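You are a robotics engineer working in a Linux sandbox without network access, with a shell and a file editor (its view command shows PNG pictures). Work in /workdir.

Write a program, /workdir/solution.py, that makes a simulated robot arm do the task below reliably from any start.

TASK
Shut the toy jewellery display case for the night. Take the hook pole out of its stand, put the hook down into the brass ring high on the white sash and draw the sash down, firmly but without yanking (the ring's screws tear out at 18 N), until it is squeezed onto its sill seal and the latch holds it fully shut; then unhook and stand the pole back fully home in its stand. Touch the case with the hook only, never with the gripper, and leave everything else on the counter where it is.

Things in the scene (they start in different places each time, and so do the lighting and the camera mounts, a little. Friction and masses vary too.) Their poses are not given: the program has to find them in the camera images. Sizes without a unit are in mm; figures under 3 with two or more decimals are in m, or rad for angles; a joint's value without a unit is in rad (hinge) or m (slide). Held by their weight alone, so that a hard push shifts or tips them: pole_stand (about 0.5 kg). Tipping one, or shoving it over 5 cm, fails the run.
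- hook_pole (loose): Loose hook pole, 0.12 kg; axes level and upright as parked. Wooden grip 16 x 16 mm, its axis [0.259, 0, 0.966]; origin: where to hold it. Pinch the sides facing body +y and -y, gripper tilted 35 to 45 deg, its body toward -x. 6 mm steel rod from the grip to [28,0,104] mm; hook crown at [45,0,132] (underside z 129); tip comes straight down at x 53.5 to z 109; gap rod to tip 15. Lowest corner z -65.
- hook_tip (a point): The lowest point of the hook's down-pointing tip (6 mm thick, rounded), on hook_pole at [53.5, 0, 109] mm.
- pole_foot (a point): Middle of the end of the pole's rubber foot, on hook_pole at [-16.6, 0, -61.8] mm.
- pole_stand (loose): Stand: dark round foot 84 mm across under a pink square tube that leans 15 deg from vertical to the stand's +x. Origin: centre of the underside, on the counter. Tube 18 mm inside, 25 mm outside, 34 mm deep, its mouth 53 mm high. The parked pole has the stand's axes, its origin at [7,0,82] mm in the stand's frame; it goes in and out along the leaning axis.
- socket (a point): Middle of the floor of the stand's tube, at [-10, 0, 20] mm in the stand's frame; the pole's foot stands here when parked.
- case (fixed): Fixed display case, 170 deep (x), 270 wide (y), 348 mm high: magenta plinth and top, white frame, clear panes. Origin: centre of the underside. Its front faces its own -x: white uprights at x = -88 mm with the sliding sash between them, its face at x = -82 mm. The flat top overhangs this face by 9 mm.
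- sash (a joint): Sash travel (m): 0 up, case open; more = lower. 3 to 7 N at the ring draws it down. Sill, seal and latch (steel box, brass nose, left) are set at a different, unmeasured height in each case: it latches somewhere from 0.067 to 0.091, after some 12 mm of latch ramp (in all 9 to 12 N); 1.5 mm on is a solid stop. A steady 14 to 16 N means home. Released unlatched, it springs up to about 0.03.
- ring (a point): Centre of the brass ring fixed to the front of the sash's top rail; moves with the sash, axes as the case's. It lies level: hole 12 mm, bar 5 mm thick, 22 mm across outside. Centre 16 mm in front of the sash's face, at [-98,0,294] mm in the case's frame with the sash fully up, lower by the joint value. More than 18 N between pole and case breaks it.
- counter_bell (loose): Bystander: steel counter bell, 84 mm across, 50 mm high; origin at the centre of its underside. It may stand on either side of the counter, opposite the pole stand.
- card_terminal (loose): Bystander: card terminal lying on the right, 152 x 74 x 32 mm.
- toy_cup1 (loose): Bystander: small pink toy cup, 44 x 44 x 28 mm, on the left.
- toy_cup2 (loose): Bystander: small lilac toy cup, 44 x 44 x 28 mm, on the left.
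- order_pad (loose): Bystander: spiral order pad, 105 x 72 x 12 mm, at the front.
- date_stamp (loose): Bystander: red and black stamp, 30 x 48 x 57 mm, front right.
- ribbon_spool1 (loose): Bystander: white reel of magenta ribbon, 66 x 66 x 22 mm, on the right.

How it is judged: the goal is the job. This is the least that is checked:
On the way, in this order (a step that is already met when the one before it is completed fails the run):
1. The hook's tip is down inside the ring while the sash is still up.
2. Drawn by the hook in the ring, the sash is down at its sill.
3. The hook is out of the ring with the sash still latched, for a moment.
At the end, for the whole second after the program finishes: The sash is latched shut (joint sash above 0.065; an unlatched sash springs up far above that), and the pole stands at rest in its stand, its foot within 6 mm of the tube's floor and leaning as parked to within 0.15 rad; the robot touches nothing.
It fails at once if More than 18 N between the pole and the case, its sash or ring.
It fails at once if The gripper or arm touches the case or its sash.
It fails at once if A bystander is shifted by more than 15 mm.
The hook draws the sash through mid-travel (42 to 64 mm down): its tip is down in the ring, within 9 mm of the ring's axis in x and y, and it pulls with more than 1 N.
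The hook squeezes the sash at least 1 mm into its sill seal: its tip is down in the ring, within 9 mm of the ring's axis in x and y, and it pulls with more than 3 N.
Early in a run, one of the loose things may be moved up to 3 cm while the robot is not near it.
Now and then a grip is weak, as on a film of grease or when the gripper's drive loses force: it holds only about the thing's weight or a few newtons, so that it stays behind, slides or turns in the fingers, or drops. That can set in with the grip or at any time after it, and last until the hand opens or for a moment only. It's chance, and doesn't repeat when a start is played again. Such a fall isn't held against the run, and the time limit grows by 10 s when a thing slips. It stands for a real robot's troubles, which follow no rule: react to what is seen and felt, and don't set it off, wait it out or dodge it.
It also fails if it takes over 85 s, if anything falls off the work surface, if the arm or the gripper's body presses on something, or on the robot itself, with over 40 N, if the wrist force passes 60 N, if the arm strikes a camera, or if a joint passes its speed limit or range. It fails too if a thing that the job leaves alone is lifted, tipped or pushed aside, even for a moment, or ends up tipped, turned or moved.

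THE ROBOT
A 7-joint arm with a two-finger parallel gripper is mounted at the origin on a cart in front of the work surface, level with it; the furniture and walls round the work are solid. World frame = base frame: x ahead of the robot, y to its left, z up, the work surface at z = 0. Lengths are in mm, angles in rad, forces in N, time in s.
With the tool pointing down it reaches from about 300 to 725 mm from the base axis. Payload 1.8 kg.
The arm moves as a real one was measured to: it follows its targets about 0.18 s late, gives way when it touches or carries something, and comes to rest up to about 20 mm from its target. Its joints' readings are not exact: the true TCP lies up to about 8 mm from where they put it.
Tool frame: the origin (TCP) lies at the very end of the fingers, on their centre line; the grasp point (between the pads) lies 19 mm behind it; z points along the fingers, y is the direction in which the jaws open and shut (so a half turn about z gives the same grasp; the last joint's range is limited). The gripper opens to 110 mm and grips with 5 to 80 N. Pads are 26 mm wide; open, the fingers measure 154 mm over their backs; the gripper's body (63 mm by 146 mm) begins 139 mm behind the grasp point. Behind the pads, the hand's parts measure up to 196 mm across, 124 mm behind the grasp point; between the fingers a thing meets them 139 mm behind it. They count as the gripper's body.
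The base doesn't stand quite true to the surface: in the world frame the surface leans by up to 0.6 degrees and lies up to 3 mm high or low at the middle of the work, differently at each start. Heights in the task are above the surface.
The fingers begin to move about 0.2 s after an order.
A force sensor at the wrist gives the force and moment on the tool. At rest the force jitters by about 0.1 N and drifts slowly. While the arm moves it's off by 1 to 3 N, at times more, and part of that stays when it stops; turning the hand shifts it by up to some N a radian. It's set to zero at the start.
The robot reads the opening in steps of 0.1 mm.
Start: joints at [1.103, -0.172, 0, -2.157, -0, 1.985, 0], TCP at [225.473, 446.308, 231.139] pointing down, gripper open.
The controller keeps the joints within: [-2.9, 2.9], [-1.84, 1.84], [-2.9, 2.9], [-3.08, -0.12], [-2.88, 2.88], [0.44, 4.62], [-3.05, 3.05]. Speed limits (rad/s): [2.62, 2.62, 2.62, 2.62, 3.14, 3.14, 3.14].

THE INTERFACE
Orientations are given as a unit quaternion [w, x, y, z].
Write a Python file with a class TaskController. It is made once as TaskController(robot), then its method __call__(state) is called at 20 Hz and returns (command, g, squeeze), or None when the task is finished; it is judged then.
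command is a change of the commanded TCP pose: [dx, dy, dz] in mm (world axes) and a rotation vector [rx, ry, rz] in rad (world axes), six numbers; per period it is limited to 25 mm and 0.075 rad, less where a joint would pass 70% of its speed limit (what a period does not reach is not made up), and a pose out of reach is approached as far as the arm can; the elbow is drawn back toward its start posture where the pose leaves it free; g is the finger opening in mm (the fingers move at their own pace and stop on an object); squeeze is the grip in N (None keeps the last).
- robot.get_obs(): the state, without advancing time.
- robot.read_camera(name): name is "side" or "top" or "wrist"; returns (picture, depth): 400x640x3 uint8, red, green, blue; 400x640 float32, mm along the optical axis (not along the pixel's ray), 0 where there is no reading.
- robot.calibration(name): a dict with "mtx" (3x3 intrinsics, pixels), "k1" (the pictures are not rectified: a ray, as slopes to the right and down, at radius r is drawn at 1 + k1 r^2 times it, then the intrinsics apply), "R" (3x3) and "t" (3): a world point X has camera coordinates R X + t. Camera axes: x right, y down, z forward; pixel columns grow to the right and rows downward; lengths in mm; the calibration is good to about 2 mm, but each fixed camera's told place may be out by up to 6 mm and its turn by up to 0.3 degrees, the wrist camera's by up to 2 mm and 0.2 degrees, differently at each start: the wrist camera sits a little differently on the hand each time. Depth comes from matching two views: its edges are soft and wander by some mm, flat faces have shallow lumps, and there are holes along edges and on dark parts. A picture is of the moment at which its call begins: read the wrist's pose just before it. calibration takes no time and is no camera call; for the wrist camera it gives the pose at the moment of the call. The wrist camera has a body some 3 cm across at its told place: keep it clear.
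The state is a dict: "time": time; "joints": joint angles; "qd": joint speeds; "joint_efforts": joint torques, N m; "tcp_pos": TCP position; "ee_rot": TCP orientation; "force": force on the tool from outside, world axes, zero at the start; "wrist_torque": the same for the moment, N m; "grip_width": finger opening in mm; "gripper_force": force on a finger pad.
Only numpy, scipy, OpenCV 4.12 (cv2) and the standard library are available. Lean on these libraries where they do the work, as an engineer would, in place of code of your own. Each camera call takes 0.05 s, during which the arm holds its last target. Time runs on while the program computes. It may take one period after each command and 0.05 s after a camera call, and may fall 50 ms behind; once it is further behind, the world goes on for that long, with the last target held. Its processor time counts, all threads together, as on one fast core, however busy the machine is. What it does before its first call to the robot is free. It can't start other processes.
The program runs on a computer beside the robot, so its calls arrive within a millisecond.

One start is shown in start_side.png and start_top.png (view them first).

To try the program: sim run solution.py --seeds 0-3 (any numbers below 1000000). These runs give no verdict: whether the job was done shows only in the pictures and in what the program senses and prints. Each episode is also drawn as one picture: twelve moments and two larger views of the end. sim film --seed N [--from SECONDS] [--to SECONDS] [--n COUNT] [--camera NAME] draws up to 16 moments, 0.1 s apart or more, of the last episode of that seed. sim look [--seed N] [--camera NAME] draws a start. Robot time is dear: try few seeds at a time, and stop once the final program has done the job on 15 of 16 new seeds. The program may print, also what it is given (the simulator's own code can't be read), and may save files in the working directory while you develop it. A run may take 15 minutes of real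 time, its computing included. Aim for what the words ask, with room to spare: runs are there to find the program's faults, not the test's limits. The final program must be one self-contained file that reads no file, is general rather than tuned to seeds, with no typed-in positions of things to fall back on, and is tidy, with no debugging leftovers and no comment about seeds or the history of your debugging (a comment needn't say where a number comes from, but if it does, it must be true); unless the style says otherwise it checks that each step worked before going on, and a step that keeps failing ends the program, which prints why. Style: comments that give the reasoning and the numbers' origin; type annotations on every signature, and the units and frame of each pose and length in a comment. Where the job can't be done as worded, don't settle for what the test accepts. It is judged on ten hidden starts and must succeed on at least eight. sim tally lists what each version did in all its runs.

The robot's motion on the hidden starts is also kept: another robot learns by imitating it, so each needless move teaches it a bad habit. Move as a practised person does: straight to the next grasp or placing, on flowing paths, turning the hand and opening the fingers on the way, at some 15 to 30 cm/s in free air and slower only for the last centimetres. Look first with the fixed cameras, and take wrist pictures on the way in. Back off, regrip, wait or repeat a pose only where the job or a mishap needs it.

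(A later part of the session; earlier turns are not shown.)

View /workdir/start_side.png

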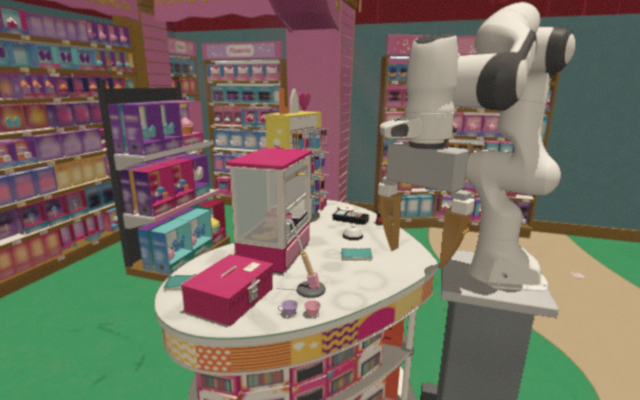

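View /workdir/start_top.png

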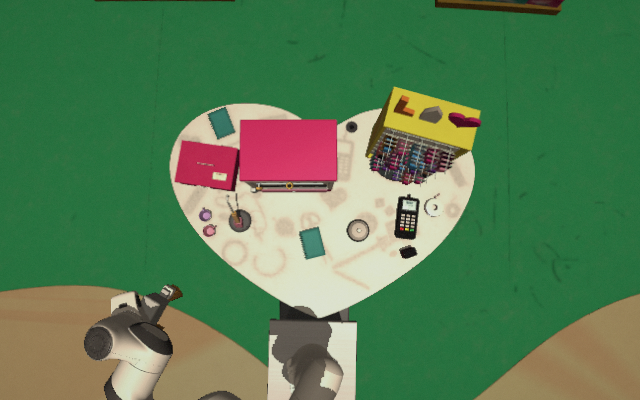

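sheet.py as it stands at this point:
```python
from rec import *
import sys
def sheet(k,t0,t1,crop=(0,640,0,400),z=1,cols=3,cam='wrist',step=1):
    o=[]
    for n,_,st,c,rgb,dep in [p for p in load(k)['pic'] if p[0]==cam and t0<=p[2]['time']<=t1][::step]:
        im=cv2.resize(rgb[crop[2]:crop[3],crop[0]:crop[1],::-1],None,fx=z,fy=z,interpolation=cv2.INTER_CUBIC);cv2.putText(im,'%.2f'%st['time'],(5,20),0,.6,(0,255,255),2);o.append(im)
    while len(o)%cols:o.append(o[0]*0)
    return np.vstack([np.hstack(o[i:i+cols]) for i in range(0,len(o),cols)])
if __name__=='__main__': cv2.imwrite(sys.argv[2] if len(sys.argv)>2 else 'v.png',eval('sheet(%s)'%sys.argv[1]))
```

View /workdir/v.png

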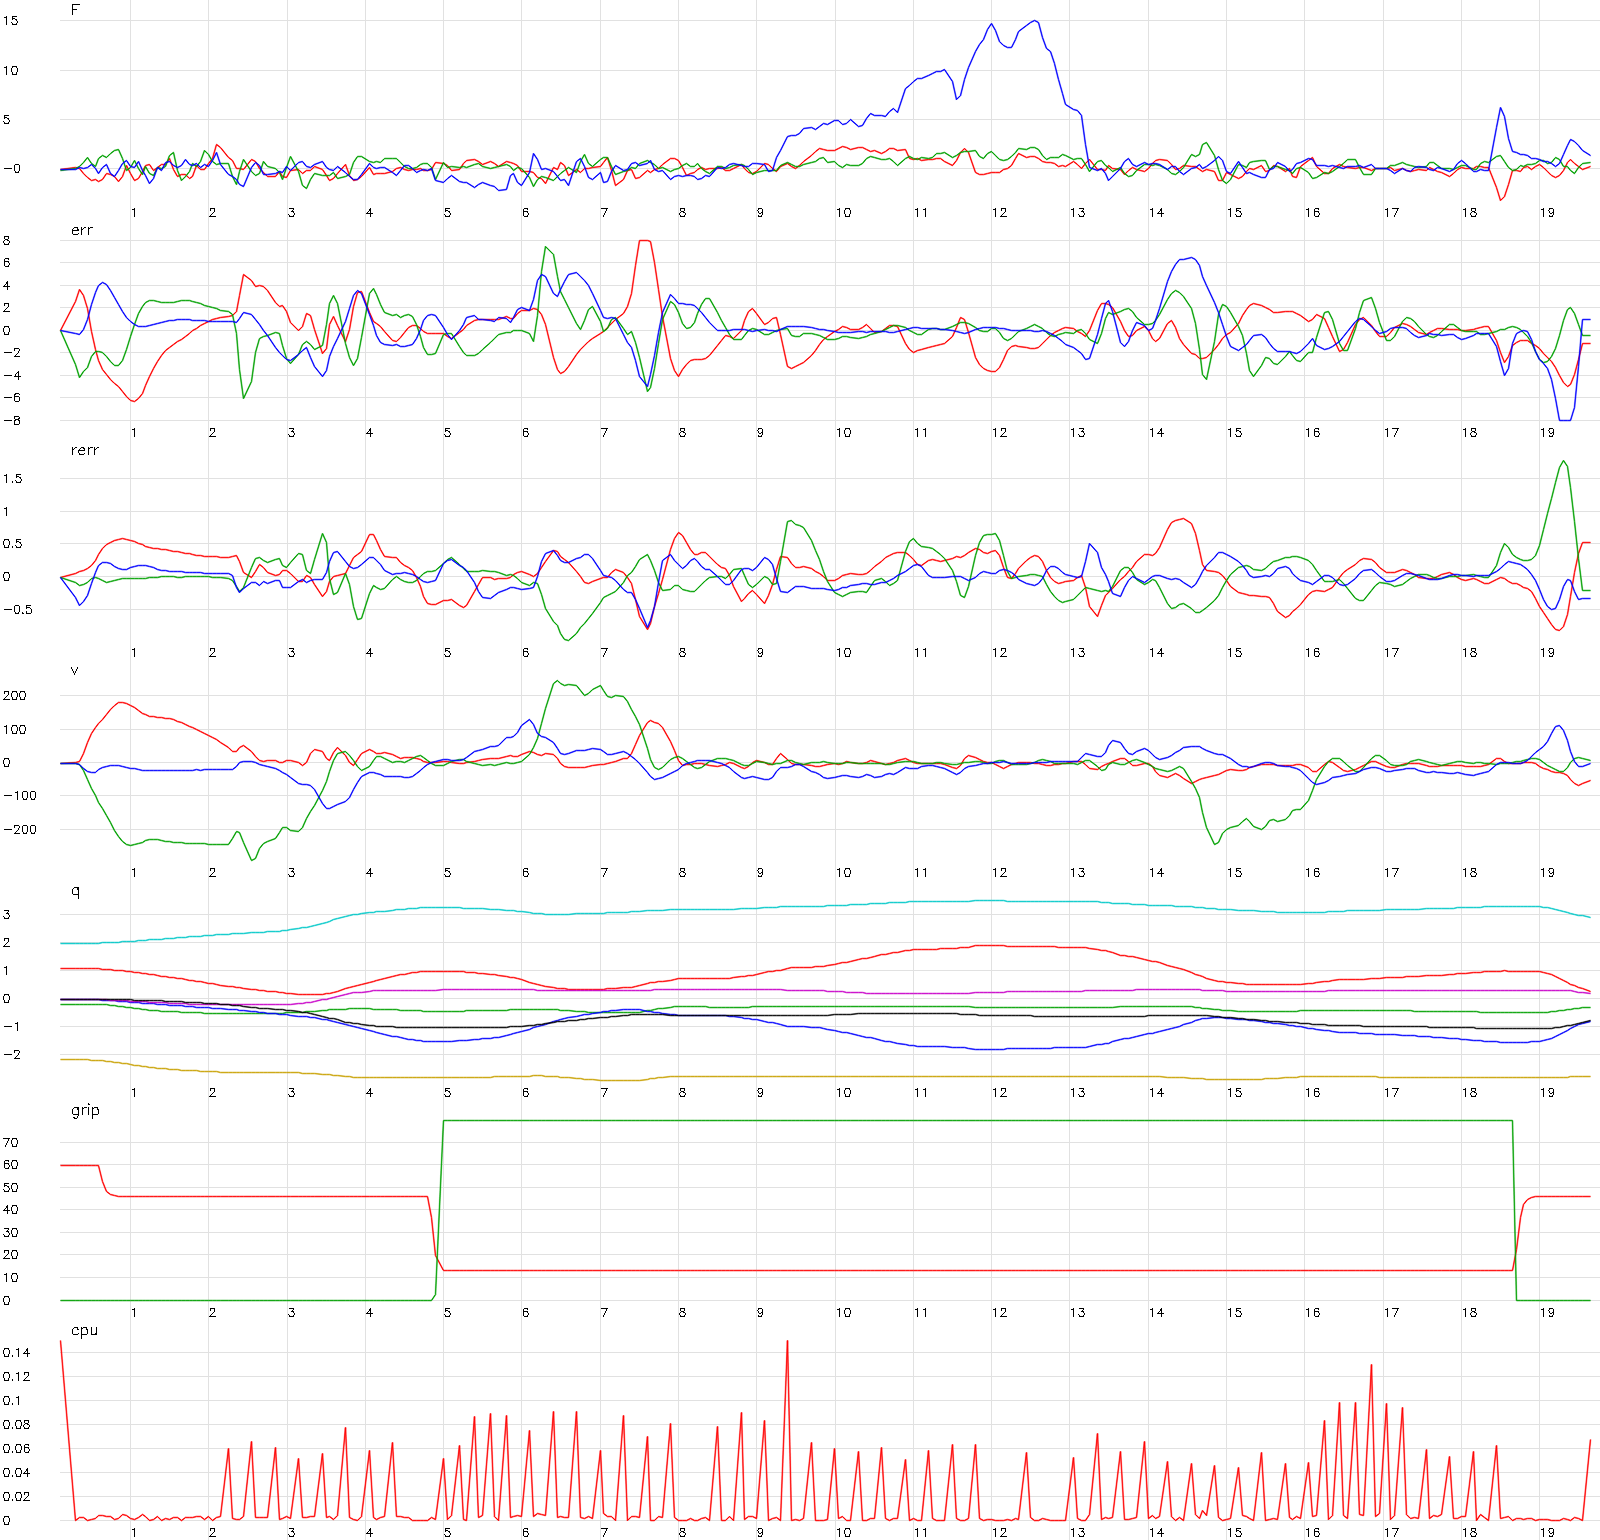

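```bash
cd /workdir && OMP_NUM_THREADS=1 python - <<'EOF'
from sheet import *
cv2.imwrite('v.png',np.hstack([sheet(14,8.3,8.6,cols=1)[:400],sheet(14,16.7,17.0,cols=1)[:400]]))
EOF
```

View /workdir/v.png

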